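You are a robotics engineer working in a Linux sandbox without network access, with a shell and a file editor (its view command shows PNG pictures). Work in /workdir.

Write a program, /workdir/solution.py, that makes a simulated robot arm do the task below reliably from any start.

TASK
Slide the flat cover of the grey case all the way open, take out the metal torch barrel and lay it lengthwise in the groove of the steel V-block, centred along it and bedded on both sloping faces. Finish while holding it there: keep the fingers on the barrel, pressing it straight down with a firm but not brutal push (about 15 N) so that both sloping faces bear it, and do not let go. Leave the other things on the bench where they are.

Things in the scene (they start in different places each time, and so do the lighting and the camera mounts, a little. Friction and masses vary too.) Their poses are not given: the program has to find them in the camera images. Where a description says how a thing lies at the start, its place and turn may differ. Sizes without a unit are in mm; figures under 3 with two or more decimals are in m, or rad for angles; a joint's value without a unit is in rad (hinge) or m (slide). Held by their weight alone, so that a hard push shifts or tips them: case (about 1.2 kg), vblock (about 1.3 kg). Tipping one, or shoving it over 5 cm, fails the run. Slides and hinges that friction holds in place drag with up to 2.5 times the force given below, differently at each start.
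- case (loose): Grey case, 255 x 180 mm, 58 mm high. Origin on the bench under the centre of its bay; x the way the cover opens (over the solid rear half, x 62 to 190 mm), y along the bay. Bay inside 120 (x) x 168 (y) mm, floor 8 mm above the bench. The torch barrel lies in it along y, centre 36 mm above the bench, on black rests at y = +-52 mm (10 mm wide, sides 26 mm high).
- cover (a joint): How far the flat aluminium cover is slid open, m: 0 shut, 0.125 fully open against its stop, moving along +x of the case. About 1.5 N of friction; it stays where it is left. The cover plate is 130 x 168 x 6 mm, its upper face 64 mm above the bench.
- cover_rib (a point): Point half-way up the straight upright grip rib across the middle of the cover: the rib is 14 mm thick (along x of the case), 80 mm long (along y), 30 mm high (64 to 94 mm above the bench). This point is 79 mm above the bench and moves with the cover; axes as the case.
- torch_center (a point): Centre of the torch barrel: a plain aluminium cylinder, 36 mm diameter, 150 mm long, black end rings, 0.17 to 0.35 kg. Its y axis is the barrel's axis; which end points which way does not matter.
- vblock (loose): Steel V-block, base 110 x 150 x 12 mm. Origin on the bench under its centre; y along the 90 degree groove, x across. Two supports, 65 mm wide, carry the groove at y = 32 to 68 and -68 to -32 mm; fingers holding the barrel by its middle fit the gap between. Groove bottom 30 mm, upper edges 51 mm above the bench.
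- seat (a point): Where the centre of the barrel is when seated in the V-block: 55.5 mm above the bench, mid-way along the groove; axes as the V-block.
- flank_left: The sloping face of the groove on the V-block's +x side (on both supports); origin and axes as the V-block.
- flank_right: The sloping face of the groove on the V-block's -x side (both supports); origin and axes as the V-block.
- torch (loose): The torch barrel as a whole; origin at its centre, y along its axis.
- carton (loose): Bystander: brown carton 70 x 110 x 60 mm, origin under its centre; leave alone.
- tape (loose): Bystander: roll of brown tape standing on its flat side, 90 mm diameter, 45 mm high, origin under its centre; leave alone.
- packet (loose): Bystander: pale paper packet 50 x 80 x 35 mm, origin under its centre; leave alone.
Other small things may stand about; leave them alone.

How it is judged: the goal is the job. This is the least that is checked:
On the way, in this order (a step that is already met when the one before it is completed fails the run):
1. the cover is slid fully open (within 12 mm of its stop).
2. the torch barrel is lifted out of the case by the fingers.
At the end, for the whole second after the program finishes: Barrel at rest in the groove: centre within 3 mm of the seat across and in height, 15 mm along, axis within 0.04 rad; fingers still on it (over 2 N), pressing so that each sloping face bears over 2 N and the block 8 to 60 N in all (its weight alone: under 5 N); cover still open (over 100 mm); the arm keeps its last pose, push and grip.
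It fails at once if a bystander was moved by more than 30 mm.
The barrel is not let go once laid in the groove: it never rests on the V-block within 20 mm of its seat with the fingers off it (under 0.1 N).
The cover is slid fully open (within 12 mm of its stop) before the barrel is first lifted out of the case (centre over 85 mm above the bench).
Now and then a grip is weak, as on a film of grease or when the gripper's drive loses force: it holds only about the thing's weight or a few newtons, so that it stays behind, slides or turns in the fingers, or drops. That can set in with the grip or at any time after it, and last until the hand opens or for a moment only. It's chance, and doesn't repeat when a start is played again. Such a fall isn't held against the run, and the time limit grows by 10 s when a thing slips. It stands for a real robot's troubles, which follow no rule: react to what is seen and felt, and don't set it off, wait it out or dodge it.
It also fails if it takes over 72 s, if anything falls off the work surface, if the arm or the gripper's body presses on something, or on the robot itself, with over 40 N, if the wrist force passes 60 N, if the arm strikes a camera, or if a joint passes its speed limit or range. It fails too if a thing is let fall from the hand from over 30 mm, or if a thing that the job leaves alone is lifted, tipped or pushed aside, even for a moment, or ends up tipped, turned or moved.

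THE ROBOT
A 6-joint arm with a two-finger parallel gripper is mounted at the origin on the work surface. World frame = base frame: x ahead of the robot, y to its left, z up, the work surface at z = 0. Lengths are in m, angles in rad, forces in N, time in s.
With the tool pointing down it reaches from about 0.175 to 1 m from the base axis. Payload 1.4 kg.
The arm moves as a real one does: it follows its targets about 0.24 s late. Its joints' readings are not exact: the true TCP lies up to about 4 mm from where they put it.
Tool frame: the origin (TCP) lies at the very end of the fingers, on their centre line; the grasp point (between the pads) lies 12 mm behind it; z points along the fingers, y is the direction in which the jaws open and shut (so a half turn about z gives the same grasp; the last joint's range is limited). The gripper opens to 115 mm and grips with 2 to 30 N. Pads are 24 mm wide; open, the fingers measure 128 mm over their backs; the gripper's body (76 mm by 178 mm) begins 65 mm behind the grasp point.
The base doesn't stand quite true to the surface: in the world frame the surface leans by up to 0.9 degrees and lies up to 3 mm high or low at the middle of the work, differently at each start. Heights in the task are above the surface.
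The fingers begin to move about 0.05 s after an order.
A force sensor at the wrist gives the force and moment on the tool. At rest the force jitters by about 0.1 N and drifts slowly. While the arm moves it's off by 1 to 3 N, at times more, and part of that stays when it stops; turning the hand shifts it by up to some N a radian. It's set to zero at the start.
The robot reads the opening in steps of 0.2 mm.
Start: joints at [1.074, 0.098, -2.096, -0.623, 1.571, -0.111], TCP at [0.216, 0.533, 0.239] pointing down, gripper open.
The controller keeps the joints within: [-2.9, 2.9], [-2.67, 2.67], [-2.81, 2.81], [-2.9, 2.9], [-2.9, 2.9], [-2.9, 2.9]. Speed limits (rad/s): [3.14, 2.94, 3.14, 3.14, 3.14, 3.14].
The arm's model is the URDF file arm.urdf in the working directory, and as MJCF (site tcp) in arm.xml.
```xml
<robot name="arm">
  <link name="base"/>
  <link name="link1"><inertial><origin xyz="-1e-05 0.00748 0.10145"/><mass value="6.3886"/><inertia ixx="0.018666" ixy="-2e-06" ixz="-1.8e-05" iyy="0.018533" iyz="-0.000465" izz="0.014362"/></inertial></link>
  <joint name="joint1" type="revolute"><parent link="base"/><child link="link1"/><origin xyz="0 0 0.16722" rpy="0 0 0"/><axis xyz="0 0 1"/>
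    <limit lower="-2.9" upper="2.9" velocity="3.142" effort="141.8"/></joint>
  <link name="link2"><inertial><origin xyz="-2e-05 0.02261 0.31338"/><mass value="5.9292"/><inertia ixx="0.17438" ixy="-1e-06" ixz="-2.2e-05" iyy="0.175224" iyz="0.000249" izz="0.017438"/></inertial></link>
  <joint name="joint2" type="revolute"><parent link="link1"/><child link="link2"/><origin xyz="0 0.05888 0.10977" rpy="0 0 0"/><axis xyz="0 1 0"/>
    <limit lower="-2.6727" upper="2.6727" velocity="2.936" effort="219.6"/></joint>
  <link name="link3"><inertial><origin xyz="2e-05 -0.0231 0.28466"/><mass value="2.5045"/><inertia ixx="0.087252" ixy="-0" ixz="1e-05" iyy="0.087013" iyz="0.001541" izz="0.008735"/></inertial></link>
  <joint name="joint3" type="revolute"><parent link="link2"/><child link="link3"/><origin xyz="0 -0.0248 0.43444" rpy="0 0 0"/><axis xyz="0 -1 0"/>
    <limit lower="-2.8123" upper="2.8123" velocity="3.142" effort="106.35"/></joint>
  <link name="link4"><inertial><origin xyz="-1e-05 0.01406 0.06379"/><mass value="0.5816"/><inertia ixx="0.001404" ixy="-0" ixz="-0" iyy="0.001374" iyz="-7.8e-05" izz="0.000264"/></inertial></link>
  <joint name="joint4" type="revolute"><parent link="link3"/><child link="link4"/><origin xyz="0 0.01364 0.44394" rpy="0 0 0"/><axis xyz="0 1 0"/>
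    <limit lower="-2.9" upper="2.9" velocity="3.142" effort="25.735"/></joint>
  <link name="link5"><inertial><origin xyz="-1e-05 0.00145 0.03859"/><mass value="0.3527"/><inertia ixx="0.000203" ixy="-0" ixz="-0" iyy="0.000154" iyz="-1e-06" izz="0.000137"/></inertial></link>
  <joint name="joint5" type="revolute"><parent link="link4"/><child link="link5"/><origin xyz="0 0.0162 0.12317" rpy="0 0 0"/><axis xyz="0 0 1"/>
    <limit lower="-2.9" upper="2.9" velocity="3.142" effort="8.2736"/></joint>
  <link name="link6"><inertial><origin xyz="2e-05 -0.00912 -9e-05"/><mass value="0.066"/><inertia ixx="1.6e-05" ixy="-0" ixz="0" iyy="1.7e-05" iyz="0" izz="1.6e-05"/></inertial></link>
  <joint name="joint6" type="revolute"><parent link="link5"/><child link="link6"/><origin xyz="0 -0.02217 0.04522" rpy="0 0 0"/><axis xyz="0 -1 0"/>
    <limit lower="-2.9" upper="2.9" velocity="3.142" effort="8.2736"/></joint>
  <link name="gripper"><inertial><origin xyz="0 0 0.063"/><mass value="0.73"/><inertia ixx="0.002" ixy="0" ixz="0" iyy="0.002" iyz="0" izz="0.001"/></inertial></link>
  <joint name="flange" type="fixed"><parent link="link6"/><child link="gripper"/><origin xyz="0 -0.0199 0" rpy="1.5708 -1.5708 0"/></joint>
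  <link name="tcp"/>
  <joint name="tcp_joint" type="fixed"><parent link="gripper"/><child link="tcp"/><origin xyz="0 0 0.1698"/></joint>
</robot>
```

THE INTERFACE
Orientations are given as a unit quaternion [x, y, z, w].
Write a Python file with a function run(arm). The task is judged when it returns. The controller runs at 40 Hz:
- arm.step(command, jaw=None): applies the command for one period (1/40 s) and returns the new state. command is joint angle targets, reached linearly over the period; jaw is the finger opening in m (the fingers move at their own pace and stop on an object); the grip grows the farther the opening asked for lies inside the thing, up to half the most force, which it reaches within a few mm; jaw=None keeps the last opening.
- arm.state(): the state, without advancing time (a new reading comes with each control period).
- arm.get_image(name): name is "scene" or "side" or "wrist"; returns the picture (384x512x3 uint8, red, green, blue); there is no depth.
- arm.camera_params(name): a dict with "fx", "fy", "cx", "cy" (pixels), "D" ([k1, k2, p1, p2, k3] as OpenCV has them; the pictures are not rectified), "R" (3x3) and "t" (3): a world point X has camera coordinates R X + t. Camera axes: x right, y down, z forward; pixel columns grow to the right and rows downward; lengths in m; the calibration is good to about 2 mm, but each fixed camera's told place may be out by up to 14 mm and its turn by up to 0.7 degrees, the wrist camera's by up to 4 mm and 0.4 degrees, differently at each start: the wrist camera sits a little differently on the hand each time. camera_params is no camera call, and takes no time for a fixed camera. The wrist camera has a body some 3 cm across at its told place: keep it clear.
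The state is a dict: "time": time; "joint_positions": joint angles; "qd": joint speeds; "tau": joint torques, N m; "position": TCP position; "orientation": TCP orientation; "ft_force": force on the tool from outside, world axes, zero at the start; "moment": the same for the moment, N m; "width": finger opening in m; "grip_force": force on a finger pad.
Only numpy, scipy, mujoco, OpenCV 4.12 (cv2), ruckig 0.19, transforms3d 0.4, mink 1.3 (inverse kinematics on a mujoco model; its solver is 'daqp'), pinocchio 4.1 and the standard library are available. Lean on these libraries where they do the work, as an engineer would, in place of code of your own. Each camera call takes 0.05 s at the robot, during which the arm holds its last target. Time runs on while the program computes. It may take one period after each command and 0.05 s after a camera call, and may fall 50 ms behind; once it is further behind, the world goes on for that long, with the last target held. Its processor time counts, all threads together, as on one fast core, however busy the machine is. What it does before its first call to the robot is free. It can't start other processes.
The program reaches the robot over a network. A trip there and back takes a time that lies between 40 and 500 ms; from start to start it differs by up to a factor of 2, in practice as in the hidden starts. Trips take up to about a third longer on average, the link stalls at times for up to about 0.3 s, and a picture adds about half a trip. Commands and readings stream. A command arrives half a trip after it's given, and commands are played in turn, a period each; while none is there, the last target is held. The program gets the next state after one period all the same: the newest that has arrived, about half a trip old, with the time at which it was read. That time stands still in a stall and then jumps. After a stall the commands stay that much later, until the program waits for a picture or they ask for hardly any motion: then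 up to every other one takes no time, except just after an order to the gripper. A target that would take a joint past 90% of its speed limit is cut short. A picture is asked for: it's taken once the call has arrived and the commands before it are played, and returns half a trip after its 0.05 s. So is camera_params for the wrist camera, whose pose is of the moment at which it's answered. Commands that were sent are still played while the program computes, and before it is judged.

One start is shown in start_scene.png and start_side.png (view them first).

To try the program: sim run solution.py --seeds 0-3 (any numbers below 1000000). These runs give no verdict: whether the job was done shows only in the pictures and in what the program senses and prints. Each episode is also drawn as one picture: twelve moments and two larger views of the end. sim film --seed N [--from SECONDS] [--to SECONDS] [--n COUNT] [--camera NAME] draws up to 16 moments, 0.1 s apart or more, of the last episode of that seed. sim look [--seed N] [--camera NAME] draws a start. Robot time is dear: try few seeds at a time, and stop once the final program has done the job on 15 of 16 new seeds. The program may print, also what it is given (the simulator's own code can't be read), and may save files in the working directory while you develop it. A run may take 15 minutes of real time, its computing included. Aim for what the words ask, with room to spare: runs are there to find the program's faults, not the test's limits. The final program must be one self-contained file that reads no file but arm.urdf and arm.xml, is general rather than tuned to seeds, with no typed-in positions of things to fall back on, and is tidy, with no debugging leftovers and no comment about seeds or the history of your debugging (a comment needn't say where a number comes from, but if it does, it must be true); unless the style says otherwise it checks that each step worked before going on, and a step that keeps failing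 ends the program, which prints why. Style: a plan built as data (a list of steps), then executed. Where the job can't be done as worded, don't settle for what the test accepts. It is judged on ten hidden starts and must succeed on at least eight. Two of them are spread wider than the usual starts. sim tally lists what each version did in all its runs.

```bash
cd /workdir; ls -la; cat arm.xml; sim --help; nproc
```

View /workdir/start_scene.png

View /workdir/start_side.png

```text
total 532
drwxr-xr-x  3 agent agent   4096 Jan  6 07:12 .
drwxr-xr-x 23 root  root    4096 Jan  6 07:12 ..
-rw-r--r--  1 agent agent   3050 Jan  1  1970 arm.urdf
-rw-r--r--  1 agent agent   2087 Jan  1  1970 arm.xml
drwxr-xr-x  2 agent agent   4096 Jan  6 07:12 pics
-rw-r--r--  1 agent agent 244925 Jan  1  1970 start_scene.png
-rw-r--r--  1 agent agent 277303 Jan  1  1970 start_side.png
<mujoco model="arm">
  <compiler angle="radian" eulerseq="XYZ"/>
  <worldbody>
    <body name="link1" pos="0 0 0.16722" euler="0 0 0">
      <joint name="joint1" axis="0 0 1" range="-2.9 2.9" armature="4.1"/>
      <inertial pos="-1e-05 0.00748 0.10145" mass="6.3886" fullinertia="0.018666 0.018533 0.014362 -2e-06 -1.8e-05 -0.000465"/>
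      <body name="link2" pos="0 0.05888 0.10977" euler="0 0 0">
        <joint name="joint2" axis="0 1 0" range="-2.6727 2.6727" armature="10.9"/>
        <inertial pos="-2e-05 0.02261 0.31338" mass="5.9292" fullinertia="0.17438 0.175224 0.017438 -1e-06 -2.2e-05 0.000249"/>
        <body name="link3" pos="0 -0.0248 0.43444" euler="0 0 0">
          <joint name="joint3" axis="0 -1 0" range="-2.8123 2.8123" armature="3.72"/>
          <inertial pos="2e-05 -0.0231 0.28466" mass="2.5045" fullinertia="0.087252 0.087013 0.008735 -0 1e-05 0.001541"/>
          <body name="link4" pos="0 0.01364 0.44394" euler="0 0 0">
            <joint name="joint4" axis="0 1 0" range="-2.9 2.9" armature="0.237"/>
            <inertial pos="-1e-05 0.01406 0.06379" mass="0.5816" fullinertia="0.001404 0.001374 0.000264 -0 -0 -7.8e-05"/>
            <body name="link5" pos="0 0.0162 0.12317" euler="0 0 0">
              <joint name="joint5" axis="0 0 1" range="-2.9 2.9" armature="0.0234"/>
              <inertial pos="-1e-05 0.00145 0.03859" mass="0.3527" fullinertia="0.000203 0.000154 0.000137 -0 -0 -1e-06"/>
              <body name="link6" pos="0 -0.02217 0.04522" euler="0 0 0">
                <joint name="joint6" axis="0 -1 0" range="-2.9 2.9" armature="0.0195"/>
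                <inertial pos="2e-05 -0.00912 -9e-05" mass="0.066" fullinertia="1.6e-05 1.7e-05 1.6e-05 -0 0 0"/>
                <body name="gripper" pos="0 -0.0199 0" euler="1.5708 -1.5708 0">
                  <inertial pos="0 0 0.063" mass="0.73" diaginertia="0.002 0.002 0.001"/>
                  <site name="tcp" pos="0 0 0.1698"/>
                </body>
              </body>
            </body>
          </body>
        </body>
      </body>
    </body>
  </worldbody>
</mujoco>usage: sim [-h] {run,look,film,tally} ...

positional arguments:
  {run,look,film,tally}

options:
  -h, --help            show this help message and exit
4
```

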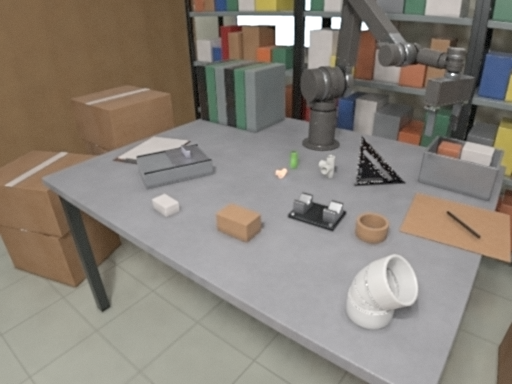

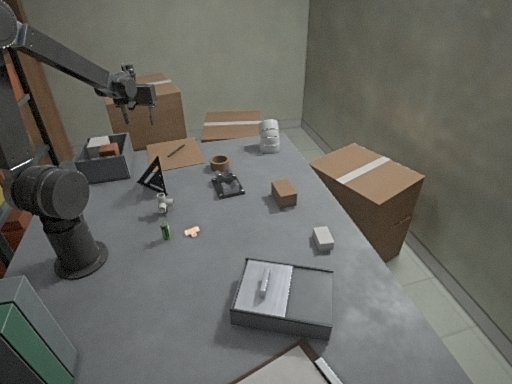

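```bash
cd /workdir; for c in run look film tally; do sim $c --help; done; ls pics; python -V; python -c "import mujoco;print(mujoco.__version__)"; pip list 2>/dev/null; which python sim
```

```bash
cd /workdir; time sim look --seed 1; sim look --seed 1 --camera wrist; ls pics
```

```text
usage: sim run [-h] [--seeds SEEDS] [--film] program

positional arguments:
  program

options:
  -h, --help     show this help message and exit
  --seeds SEEDS
  --film
usage: sim look [-h] [--seed SEED] [--camera CAMERA]

options:
  -h, --help       show this help message and exit
  --seed SEED
  --camera CAMERA
usage: sim film [-h] [--seed SEED] [--from START] [--to STOP] [--n N]
                [--camera CAMERA]

options:
  -h, --help       show this help message and exit
  --seed SEED
  --from START
  --to STOP
  --n N
  --camera CAMERA
usage: sim tally [-h] [program]

positional arguments:
  program

options:
  -h, --help  show this help message and exit
Python 3.13.15
3.10.0
/bin/python
/bin/sim
```

```text
picture: /workdir/pics/look_1.png
picture: /workdir/pics/look_2.png
look_1.png
look_2.png

real	0m1.745s
user	0m0.033s
sys	0m0.004s
```

View /workdir/pics/look_1.png

View /workdir/pics/look_2.png

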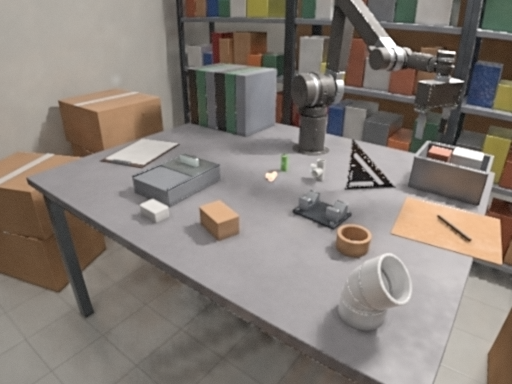

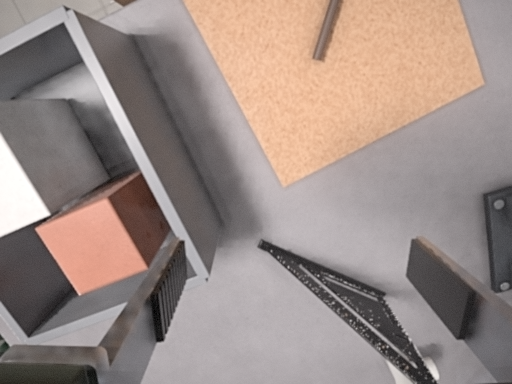

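```bash
cd /workdir; mkdir -p dev; for s in 2 3 4 5 6 7 8 9 10 11 12 13; do for c in scene side; do f=$(sim look --seed $s --camera $c | sed 's/picture: //'); mv $f dev/look_${c}_$s.png; done; done
python -c "
import cv2,numpy as np
for c in ['scene','side']:
    im=[cv2.imread(f'dev/look_{c}_{s}.png') for s in range(2,14)]
    print(im[0].shape)
    cv2.imwrite(f'dev/m_{c}.png',np.vstack([np.hstack(im[i*4:i*4+4]) for i in range(3)]))
"
```

View /workdir/dev/m_scene.png

View /workdir/dev/m_side.png

```text
(384, 512, 3)
(384, 512, 3)
```

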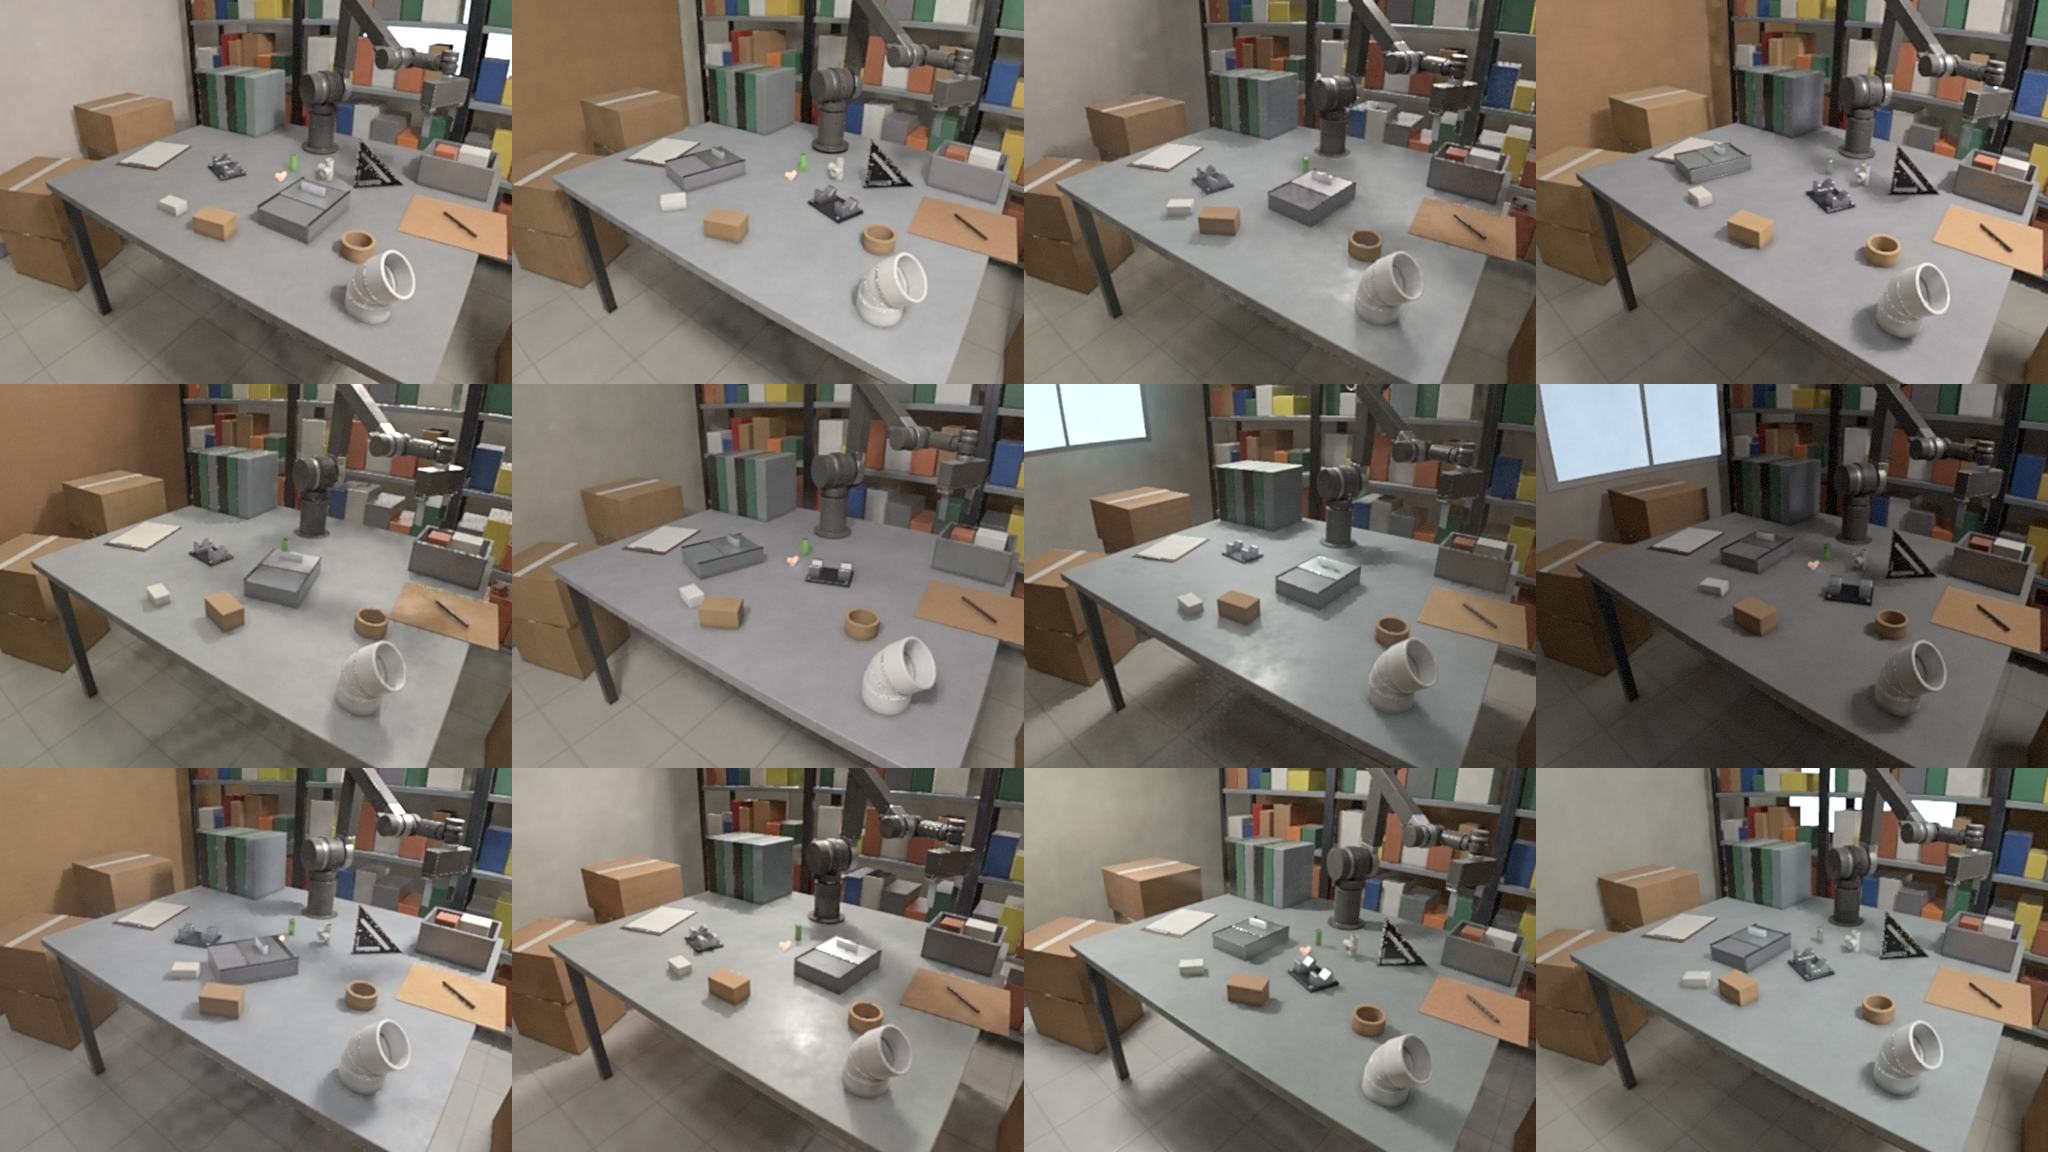

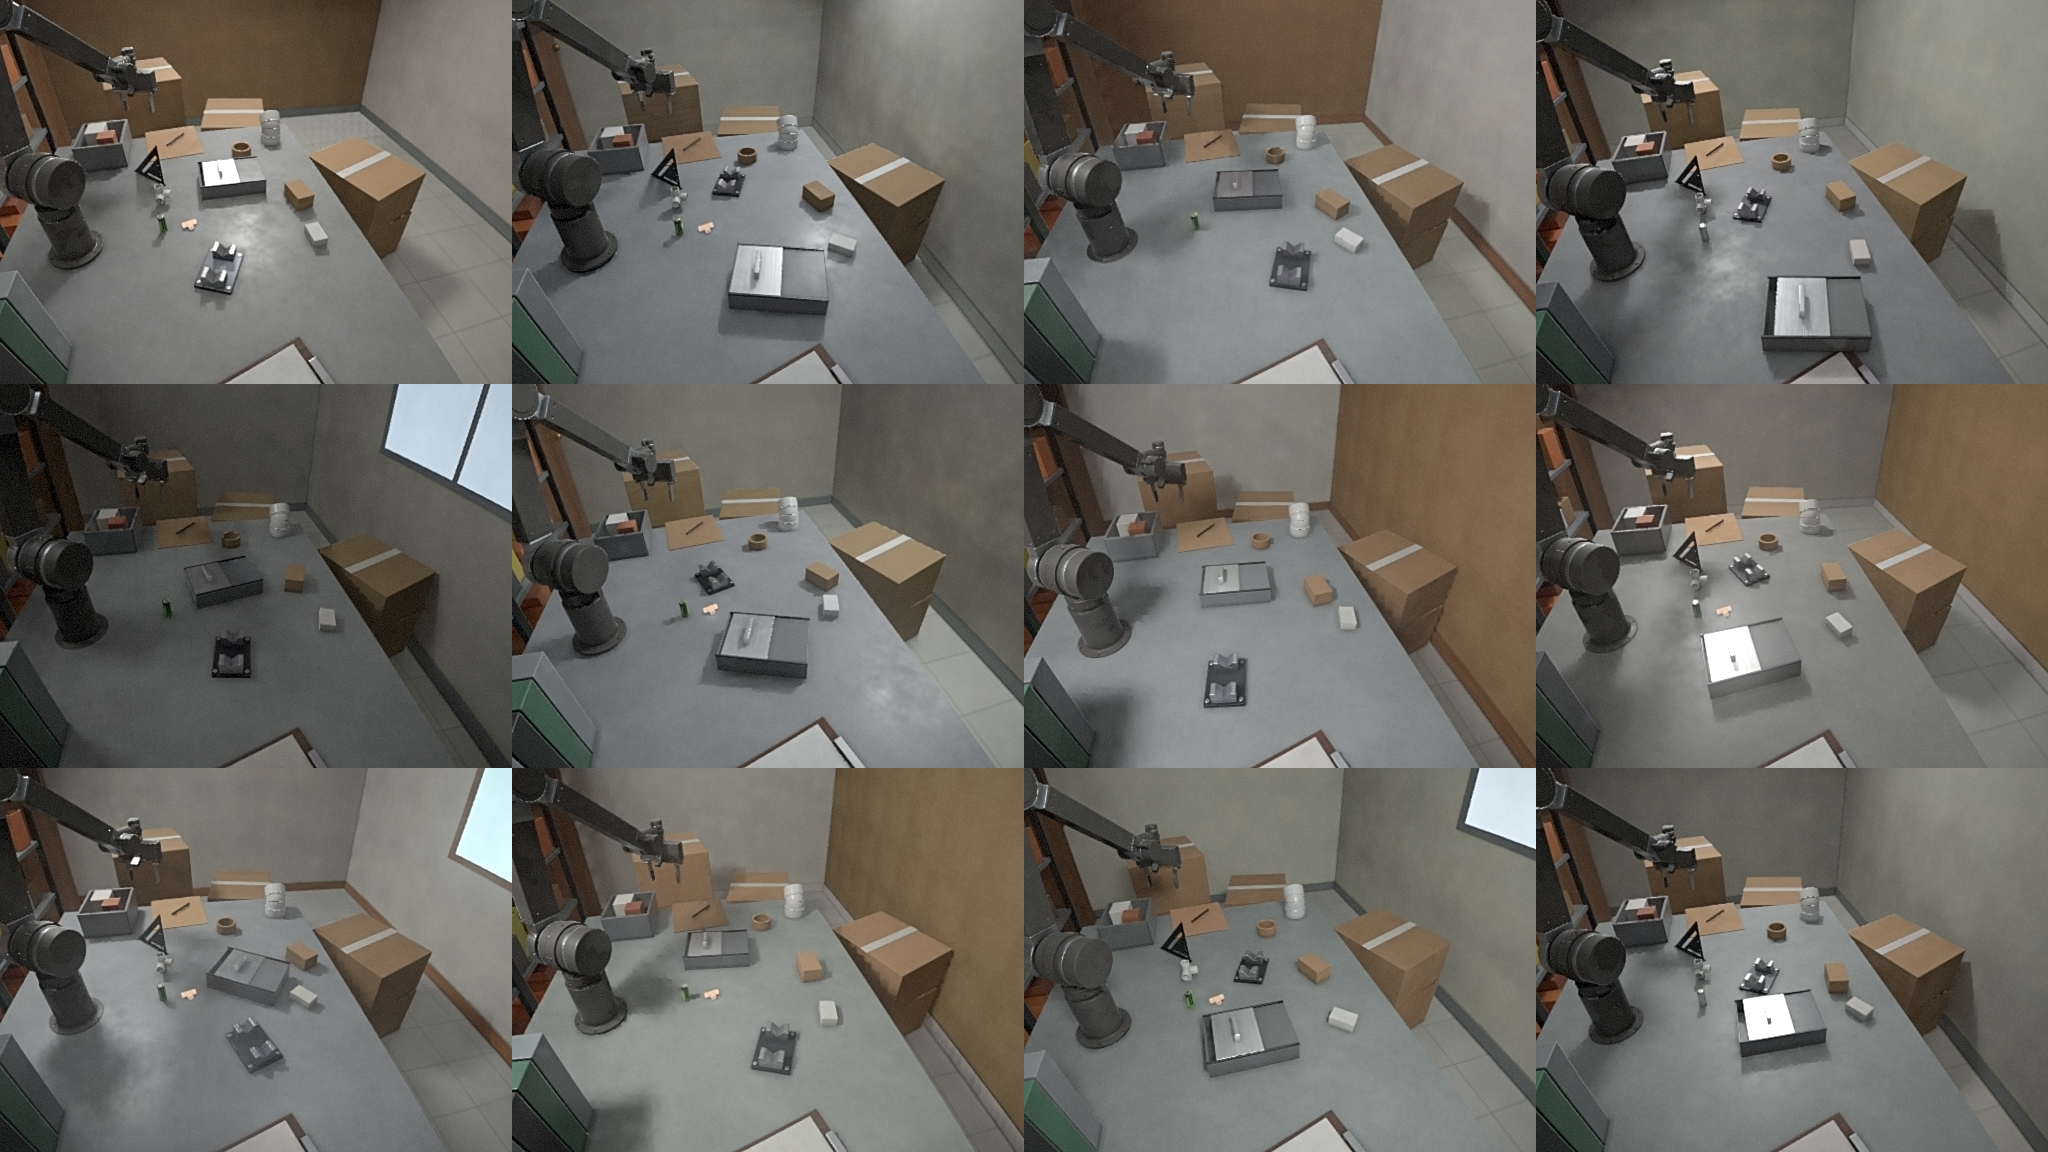

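```bash
cd /workdir; cat > dev/probe.py <<'E'
import numpy as np, mujoco, pickle, time, os
from scipy.spatial.transform import Rotation as Rot
m=mujoco.MjModel.from_xml_path('arm.xml'); d=mujoco.MjData(m)
def fk(q):
    d.qpos[:]=q; mujoco.mj_kinematics(m,d); mujoco.mj_comPos(m,d); return d.site_xpos[0].copy(), d.site_xmat[0].reshape(3,3).copy()
def ik(p,R,q):
    q=np.array(q,float); J=np.zeros((6,6))
    for i in range(100):
        pp,RR=fk(q); e=np.r_[p-pp,Rot.from_matrix(R@RR.T).as_rotvec()]
        if np.linalg.norm(e)<1e-6: break
        mujoco.mj_jacSite(m,d,J[:3],J[3:],0); dq=np.linalg.solve(J,e); q+=dq*min(1,.3/abs(dq).max())
    return q
def down(a): return Rot.from_euler('z',a).as_matrix()@np.diag([1,-1,-1.])
def run(arm):
    out=[];log=[]
    s=arm.state(); print(s); q=np.array(s['joint_positions']); p,R=fk(q); print(p,R)
    def snap(n):
        t=arm.state()['time']; im=arm.get_image(n); t1=arm.state()['time']; c=arm.camera_params(n); s=arm.state(); out.append((n,im,c,s)); print(n,t,t1,s['time']); return c
    for n in ['scene','side','wrist']: c=snap(n); print(c)
    Rc=np.array(c['R']); pc=-Rc.T@np.array(c['t']); print('cam in tool',R.T@(pc-p),R.T@Rc.T)
    a0=np.arctan2(R[1,0],R[0,0]); print(a0)
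    for P,a in [((.42,.2,.35),0),((.42,-.2,.35),0),((.45,-.25,.18),0),((.45,.2,.18),0)]:
        if abs(a0)>1.57: a+=np.pi
        q1=ik(np.array(P),down(a),q); print(q1)
        for u in np.linspace(0,1,70):
            c=q+(q1-q)*(3*u*u-2*u**3); s=arm.step(c); log.append((c,s))
        q=q1
        for i in range(30): s=arm.step(q); log.append((q,s))
        snap('wrist')
    k=len([f for f in os.listdir('dev') if f.startswith('probe_')])
    pickle.dump((out,log),open(f'dev/probe_{k}.pkl','wb'))
E
time sim run dev/probe.py --seeds 0
```

```text
seed 0: ran (12.77 s)
  peaks (forces smoothed over 0.04 s; joint_speed as a share of its limit): {'wrist_N': 0.58, 'joint_speed': 0.24}
  printed:
    {'time': 0.0, 'joint_positions': array([ 1.07359982,  0.09791999, -2.09572495, -0.62243213,  1.57080353,
           -0.11140337]), 'qd': array([ 0.00062333, -0.00029866, -0.00080697, -0.00083058, -0.00087507,
           -0.00013176]), 'tau': array([-3.00178678e-02, -2.12672065e+01,  1.51511749e+01, -2.27697302e+00,
           -7.54107598e-03,  2.61782239e-03]), 'position': array([0.21633143, 0.53266196, 0.23843583]), 'orientation': array([ 8.29546273e-01,  5.58437944e-01, -1.86267070e-04,  9.31711482e-05]), 'ft_force': array([0., 0., 0.]), 'moment': array([-4.88220522e-05, -6.86941872e-04,  4.15538282e-04]), 'grip_force': 0.0, 'width': 0.115107}
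    [0.21633086 0.53266219 0.23843583] [[ 3.76297460e-01  9.26498882e-01 -2.08376920e-04]
     [ 9.26498813e-01 -3.76297513e-01 -3.61234539e-04]
     [-4.13095113e-04 -5.71293295e-05 -9.99999913e-01]]
    scene 0.0 0.1167 0.1167
    {'fx': 356.3793656843763, 'fy': 356.3793656843763, 'cx': 255.98371235289352, 'cy': 190.24693644653686, 'D': array([-0.11283079,  0.        ,  0.        ,  0.        ,  0.        ]), 'R': array([[-0.61549891,  0.78784667,  0.02141777],
           [ 0.36454739,  0.30868283, -0.87853293],
           [-0.69876054, -0.53292827, -0.47720139]]), 't': array([ 0.26503559, -0.18670504,  1.64276847])}
    side 0.1167 0.2667 0.2667
    {'fx': 314.5543491425942, 'fy': 314.5543491425942, 'cx': 252.88907816899294, 'cy': 189.38551120067893, 'D': array([-0.07615345,  0.        ,  0.        ,  0.        ,  0.        ]), 'R': array([[ 0.97898717, -0.20391917, -0.00104954],
           [-0.1167629 , -0.55632783, -0.82271852],
           [ 0.16718419,  0.80555342, -0.568448  ]]), 't': array([-0.57043496,  0.19167832,  0.99373523])}
    wrist 0.2667 0.45 0.525
    {'fx': 321.76655363283857, 'fy': 321.76655363283857, 'cx': 257.53401507776516, 'cy': 192.13308468022365, 'D': array([-0.04007996,  0.        ,  0.        ,  0.        ,  0.        ]), 'R': array([[ 9.26435231e-01, -3.76454155e-01, -1.81589013e-04],
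           [-3.59807015e-01, -8.85609087e-01,  2.93658742e-01],
           [-1.10709870e-01, -2.71990467e-01, -9.55910305e-01]]), 't': array([0.02409053, 0.51010529, 0.56266745])}
    cam in tool [ 0.07787368 -0.02390907 -0.14966209] [[-1.69028672e-04 -9.56031543e-01 -2.93263806e-01]
     [ 9.99999978e-01 -1.25076741e-04 -1.68624145e-04]
     [ 1.24529521e-04 -2.93263828e-01  9.56031543e-01]]
    1.1849995253195265
    [ 0.30657663 -0.30976993 -2.17512139 -0.29455403  1.57079282  0.30657296]
    wrist 3.025 3.1833 3.25
    [-0.58226181 -0.30976954 -2.1751224  -0.29455855  1.57079326 -0.58226548]
    wrist 5.75 5.9083 5.975
    [-0.63158875  0.07592423 -2.29437349 -0.79950356  1.57079336 -0.63159243]
    wrist 8.475 8.6333 8.7
    [ 0.28805549  0.02662273 -2.34722665 -0.80305201  1.5707928   0.28805182]
    wrist 11.2 11.3667 11.4333
seed 0 drawn, picture: /workdir/pics/film_1_0.png
1 run

real	0m12.032s
user	0m0.023s
sys	0m0.015s
```

```bash
cd /workdir; python -c "
import pickle,cv2,numpy as np
out,log=pickle.load(open('dev/probe_0.pkl','rb'))
im=[cv2.resize(o[1][...,::-1],None,fx=2,fy=2,interpolation=cv2.INTER_CUBIC) for o in out[3:]]
cv2.imwrite('dev/a.png',np.vstack([np.hstack(im[:2]),np.hstack(im[2:])]))
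np.set_printoptions(precision=4,suppress=True,linewidth=200)
for c,s in log[55:105:2]: print(round(s['time'],3),s['joint_positions']-c,s['ft_force'],s['moment'])
for c,s in log[99::100]: print(round(s['time'],3),s['joint_positions']-c,s['ft_force'],s['moment'])
from scipy.spatial.transform import Rotation as Rot
for n,im,c,s in out[2:]:
  R=Rot.from_quat(s['orientation']).as_matrix(); pc=-c['R'].T@c['t']; print(R.T@(pc-s['position']),Rot.from_matrix(R.T@c['R'].T).as_rotvec())
"
```

View /workdir/dev/a.png

View /workdir/pics/film_1_0.png

```text
1.925 [ 0.1654  0.0867  0.0176 -0.0714 -0.     -0.091 ] [ 1.7589  0.2381 -0.03  ] [-0.0157 -0.0303 -0.0057]
1.975 [ 0.1558  0.0815  0.0166 -0.0673 -0.     -0.0859] [ 0.5336 -1.0768 -0.0234] [-0.0145 -0.0377 -0.0159]
2.025 [ 0.1447  0.0755  0.0155 -0.0627 -0.     -0.08  ] [ 1.4276 -0.0775 -0.6566] [-0.031  -0.0379 -0.0064]
2.075 [ 0.1324  0.0689  0.0142 -0.0575 -0.     -0.0734] [ 0.4551 -0.4493 -0.2543] [-0.0305 -0.0279  0.0115]
2.125 [ 0.1187  0.0615  0.0128 -0.0517 -0.     -0.066 ] [-0.2759 -0.1435  0.1515] [-0.0452 -0.0315 -0.0078]
2.175 [ 0.1036  0.0533  0.0112 -0.0453 -0.     -0.0579] [-0.5242 -0.4054  0.0061] [-0.0375 -0.0217 -0.0027]
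2.225 [ 0.0871  0.0445  0.0095 -0.0383 -0.     -0.049 ] [-0.1475 -0.9022  0.3328] [-0.0334 -0.0259 -0.0013]
2.275 [ 0.0693  0.0349  0.0076 -0.0308 -0.     -0.0395] [ 1.1008 -0.0968  0.428 ] [-0.0448 -0.0201  0.0006]
2.325 [ 0.0521  0.0257  0.0058 -0.0235 -0.     -0.0302] [0.6091 0.1099 0.3627] [-0.0487 -0.0174 -0.0081]
2.375 [ 0.0377  0.018   0.0043 -0.0174 -0.     -0.0224] [-0.2754 -0.9615 -0.0196] [-0.0537 -0.0217 -0.0058]
2.425 [ 0.0264  0.012   0.0031 -0.0126 -0.     -0.0162] [ 0.4552 -0.6358 -0.4236] [-0.0525 -0.0244 -0.0072]
2.475 [ 0.0182  0.0079  0.0022 -0.0089 -0.     -0.0115] [ 0.1235 -0.4621 -0.1441] [-0.0501 -0.0268 -0.005 ]
2.525 [ 0.0126  0.0054  0.0016 -0.0063 -0.     -0.0081] [-0.0142 -0.7568 -0.0287] [-0.0449 -0.0194 -0.0062]
2.575 [ 0.0088  0.004   0.0011 -0.0044  0.     -0.0056] [ 0.3631 -0.559   0.1016] [-0.0289 -0.0308  0.005 ]
2.625 [ 0.0064  0.0032  0.0008 -0.003   0.     -0.0039] [ 0.6067 -0.5428 -0.2013] [-0.0208 -0.0258 -0.0033]
2.675 [ 0.0048  0.0028  0.0005 -0.002   0.     -0.0026] [ 0.5866 -0.1703 -0.3063] [-0.0242 -0.0199 -0.0109]
2.725 [ 0.0037  0.0024  0.0004 -0.0014  0.     -0.0018] [ 0.5034 -0.1771 -0.6513] [-0.0428 -0.0152 -0.0039]
2.775 [ 0.0029  0.0021  0.0003 -0.001   0.     -0.0012] [ 0.5361 -0.2506 -0.5507] [-0.0206 -0.0302  0.0054]
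2.825 [ 0.0023  0.0017  0.0002 -0.0007  0.     -0.0008] [ 0.3437 -0.2579 -0.1751] [-0.0254 -0.027  -0.0014]
2.875 [ 0.0019  0.0013  0.0002 -0.0005  0.     -0.0005] [ 0.4315 -0.4509 -0.287 ] [-0.0269 -0.0239 -0.01  ]
2.925 [ 0.0015  0.001   0.0001 -0.0003  0.     -0.0004] [ 0.6931 -0.359  -0.2592] [-0.0194 -0.0243  0.0019]
2.975 [ 0.0012  0.0008  0.0001 -0.0002  0.     -0.0002] [ 0.4998 -0.3288 -0.1354] [-0.0173 -0.0362 -0.0036]
3.025 [ 0.0009  0.0006  0.0001 -0.0002  0.     -0.0002] [ 0.5133 -0.3362 -0.0851] [-0.0213 -0.0215  0.0009]
3.3 [ 0.0007  0.0001  0.     -0.      0.      0.0005] [ 0.6148 -0.2947 -0.2601] [-0.0276 -0.0253 -0.0056]
3.35 [ 0.005   0.0001  0.     -0.      0.      0.0049] [ 0.6163 -0.329  -0.0987] [-0.014  -0.0295 -0.0155]
3.025 [ 0.0009  0.0006  0.0001 -0.0002  0.     -0.0002] [ 0.5133 -0.3362 -0.0851] [-0.0213 -0.0215  0.0009]
5.75 [ 0.0011 -0.     -0.      0.      0.      0.0003] [ 0.5937 -0.4298 -0.0977] [-0.0234 -0.0287 -0.007 ]
8.475 [ 0.0001 -0.0006  0.0001  0.0002  0.      0.    ] [ 0.3149 -0.4287  0.3305] [-0.03   -0.0259 -0.0019]
11.2 [-0.0015  0.0002  0.0001  0.      0.     -0.0006] [ 0.2809 -0.3942 -0.3406] [-0.0318 -0.0176  0.0059]
[ 0.0779 -0.0239 -0.1496] [-0.2335 -0.2338  1.5583]
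[ 0.0779 -0.0239 -0.1496] [-0.2335 -0.2338  1.5583]
[ 0.0779 -0.0239 -0.1496] [-0.2335 -0.2338  1.5583]
[ 0.0779 -0.0239 -0.1496] [-0.2335 -0.2338  1.5583]
[ 0.0779 -0.0239 -0.1496] [-0.2335 -0.2338  1.5583]
```

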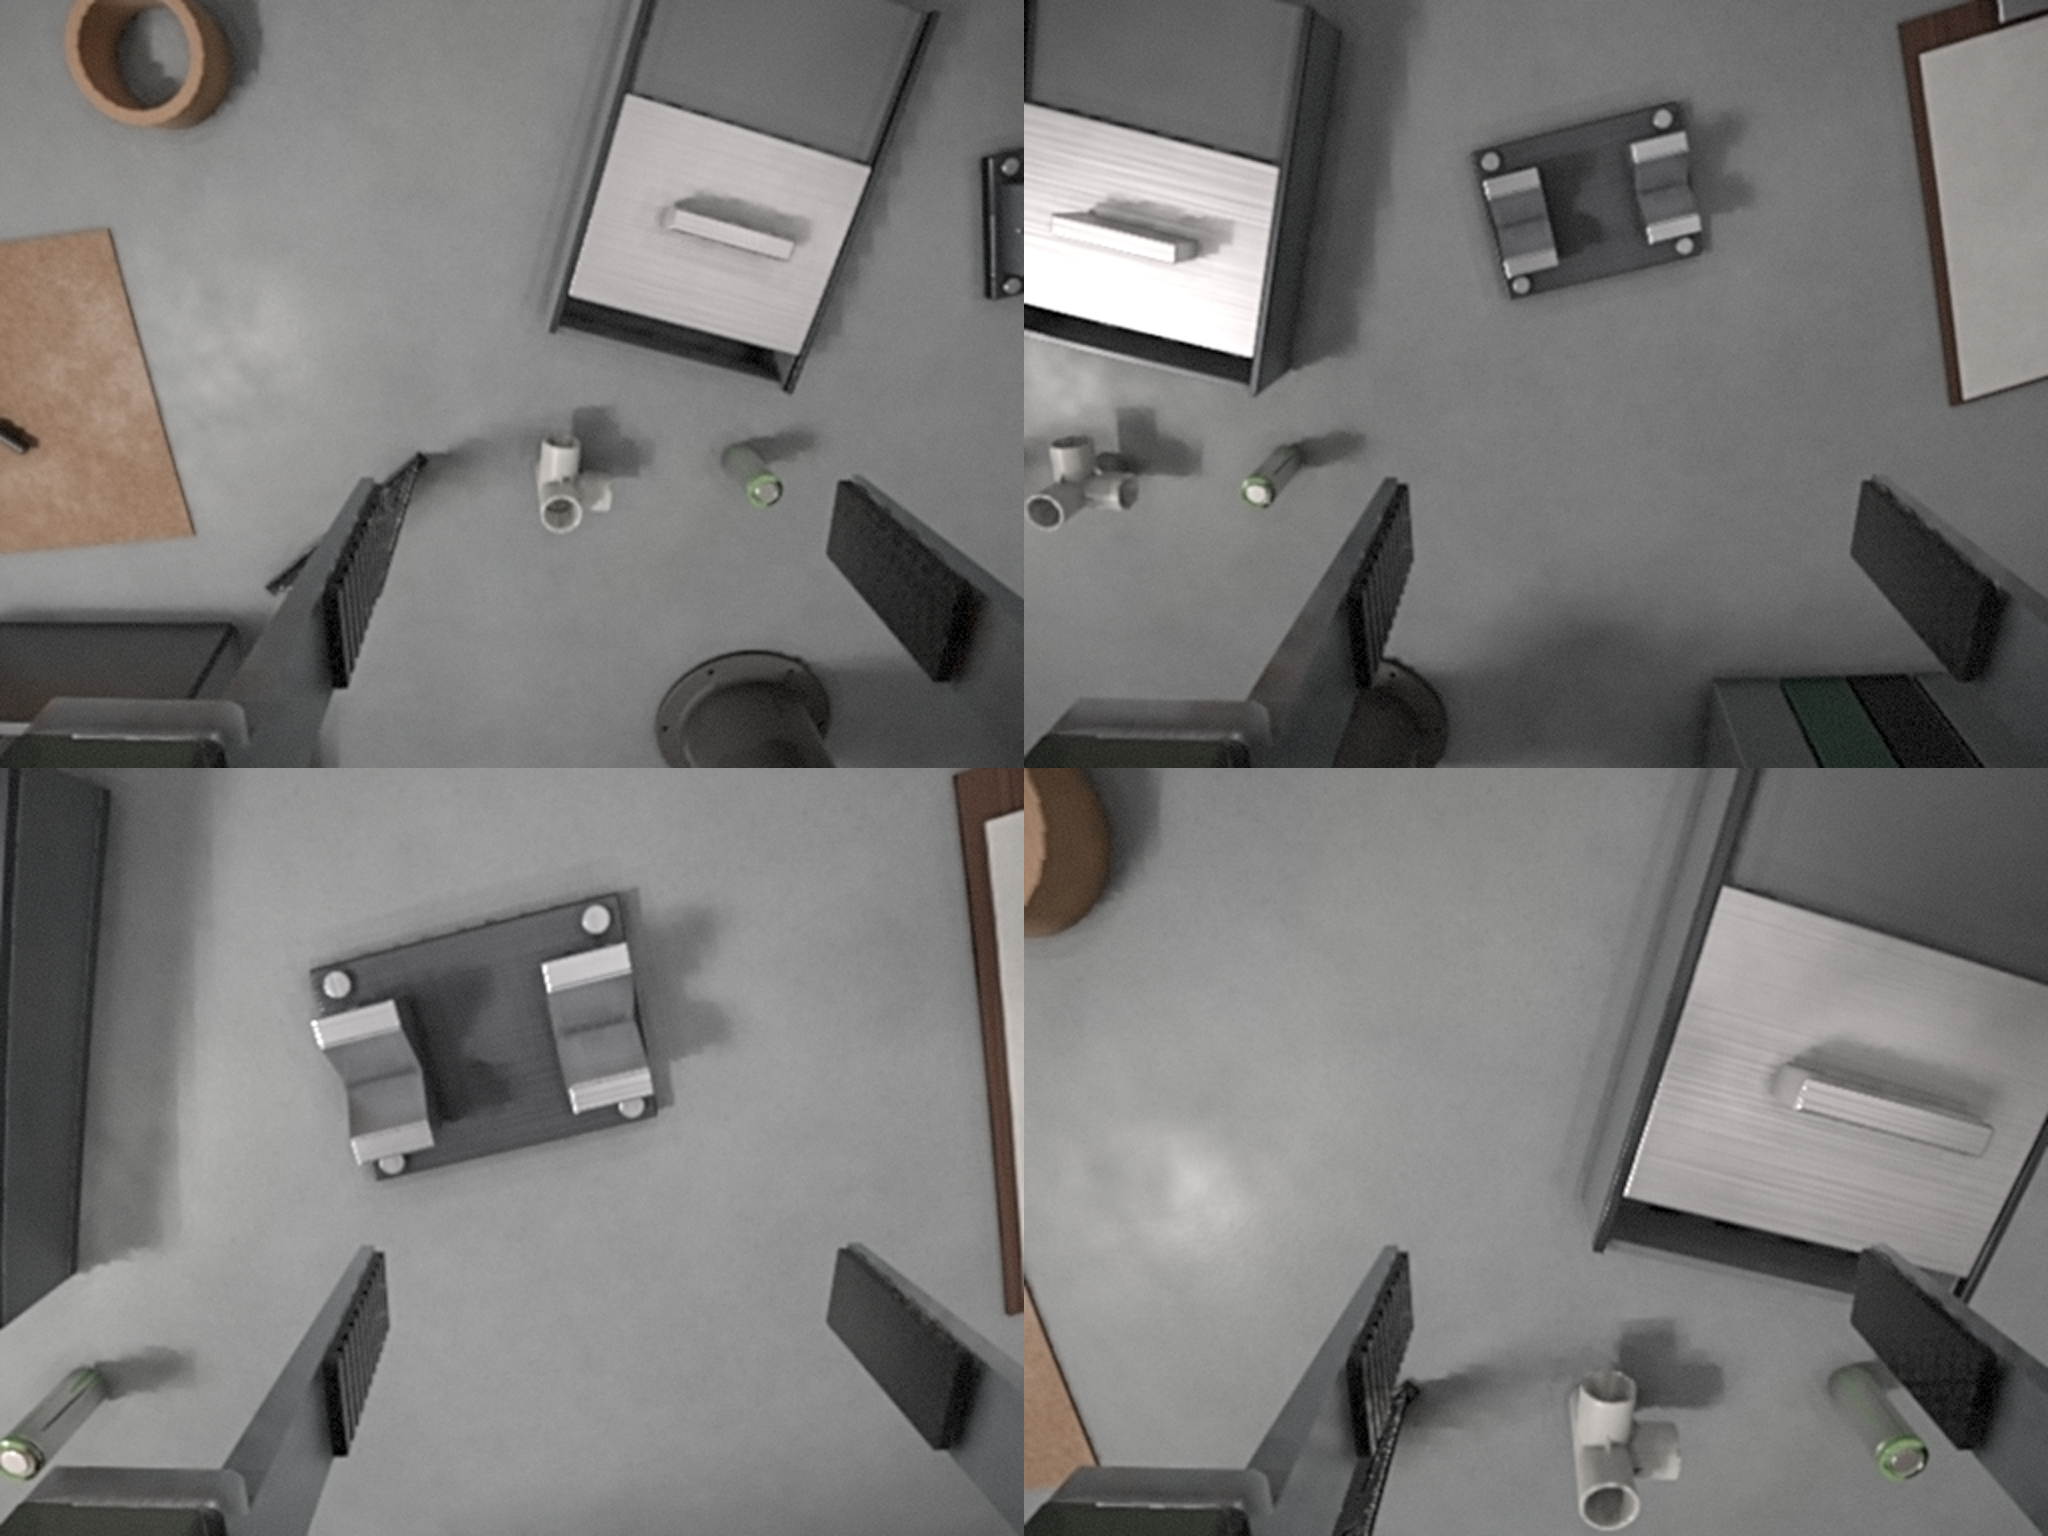

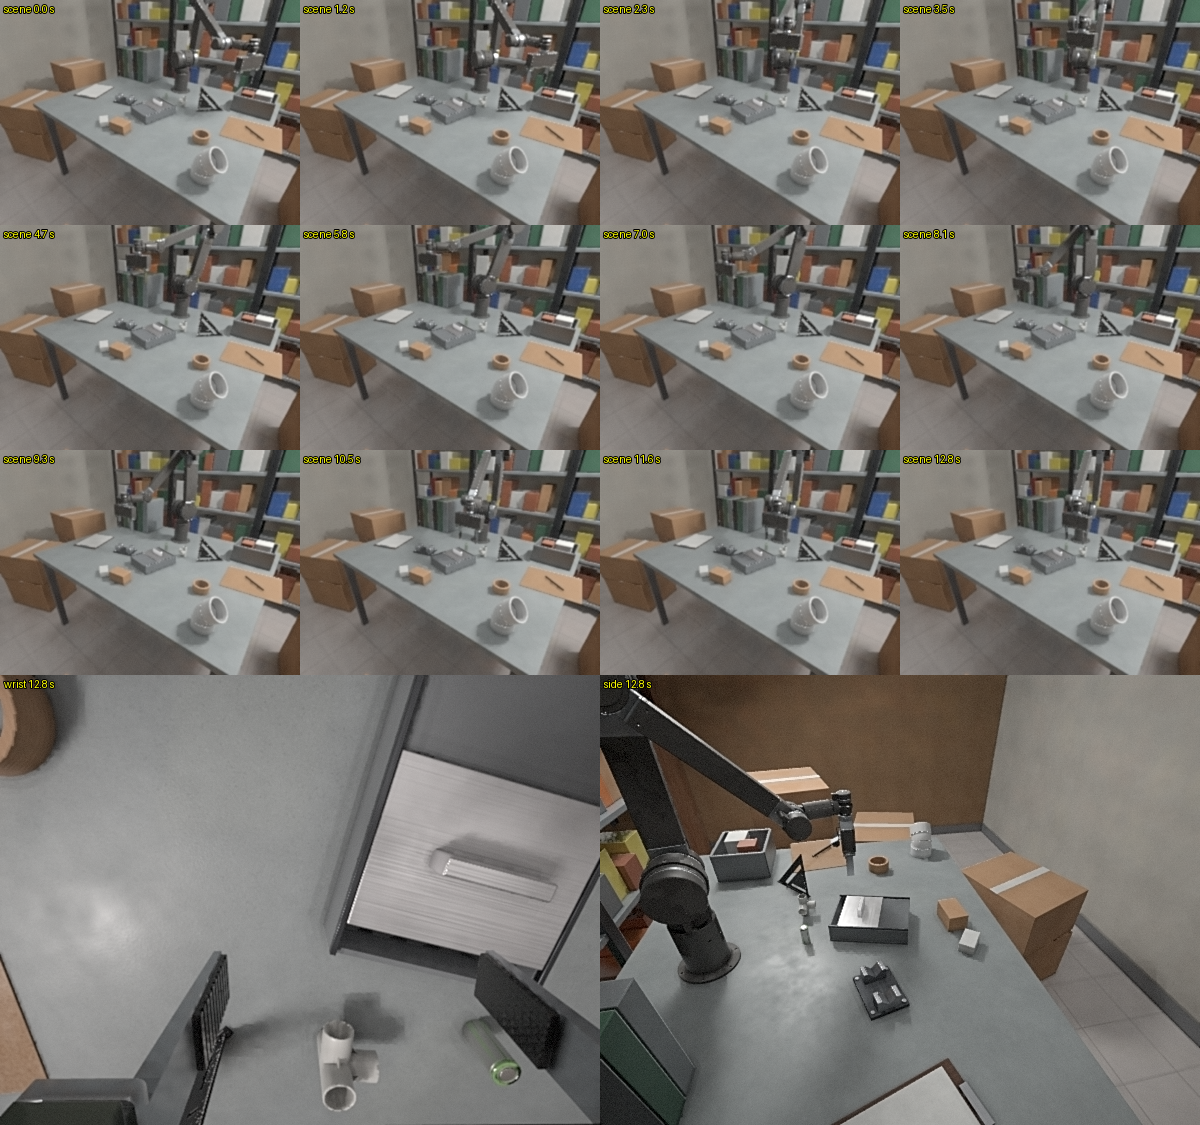

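```bash
cd /workdir; cat > dev/geo.py <<'E'
import pickle,cv2,numpy as np
out,log=pickle.load(open('dev/probe_0.pkl','rb'))
def crop(i,x0,y0,w,h,s): 
    im=out[i][1][y0:y0+h,x0:x0+w,::-1]; im=(255*(im/255.)**.7).astype(np.uint8); return cv2.resize(im,None,fx=s,fy=s,interpolation=cv2.INTER_CUBIC)
cv2.imwrite('dev/a.png',np.vstack([np.hstack([crop(3,260,0,220,200,4),crop(4,0,0,220,200,4)]),np.hstack([crop(5,130,30,220,200,4),crop(6,290,70,220,200,4)])]))
E
python dev/geo.py
```

View /workdir/dev/a.png

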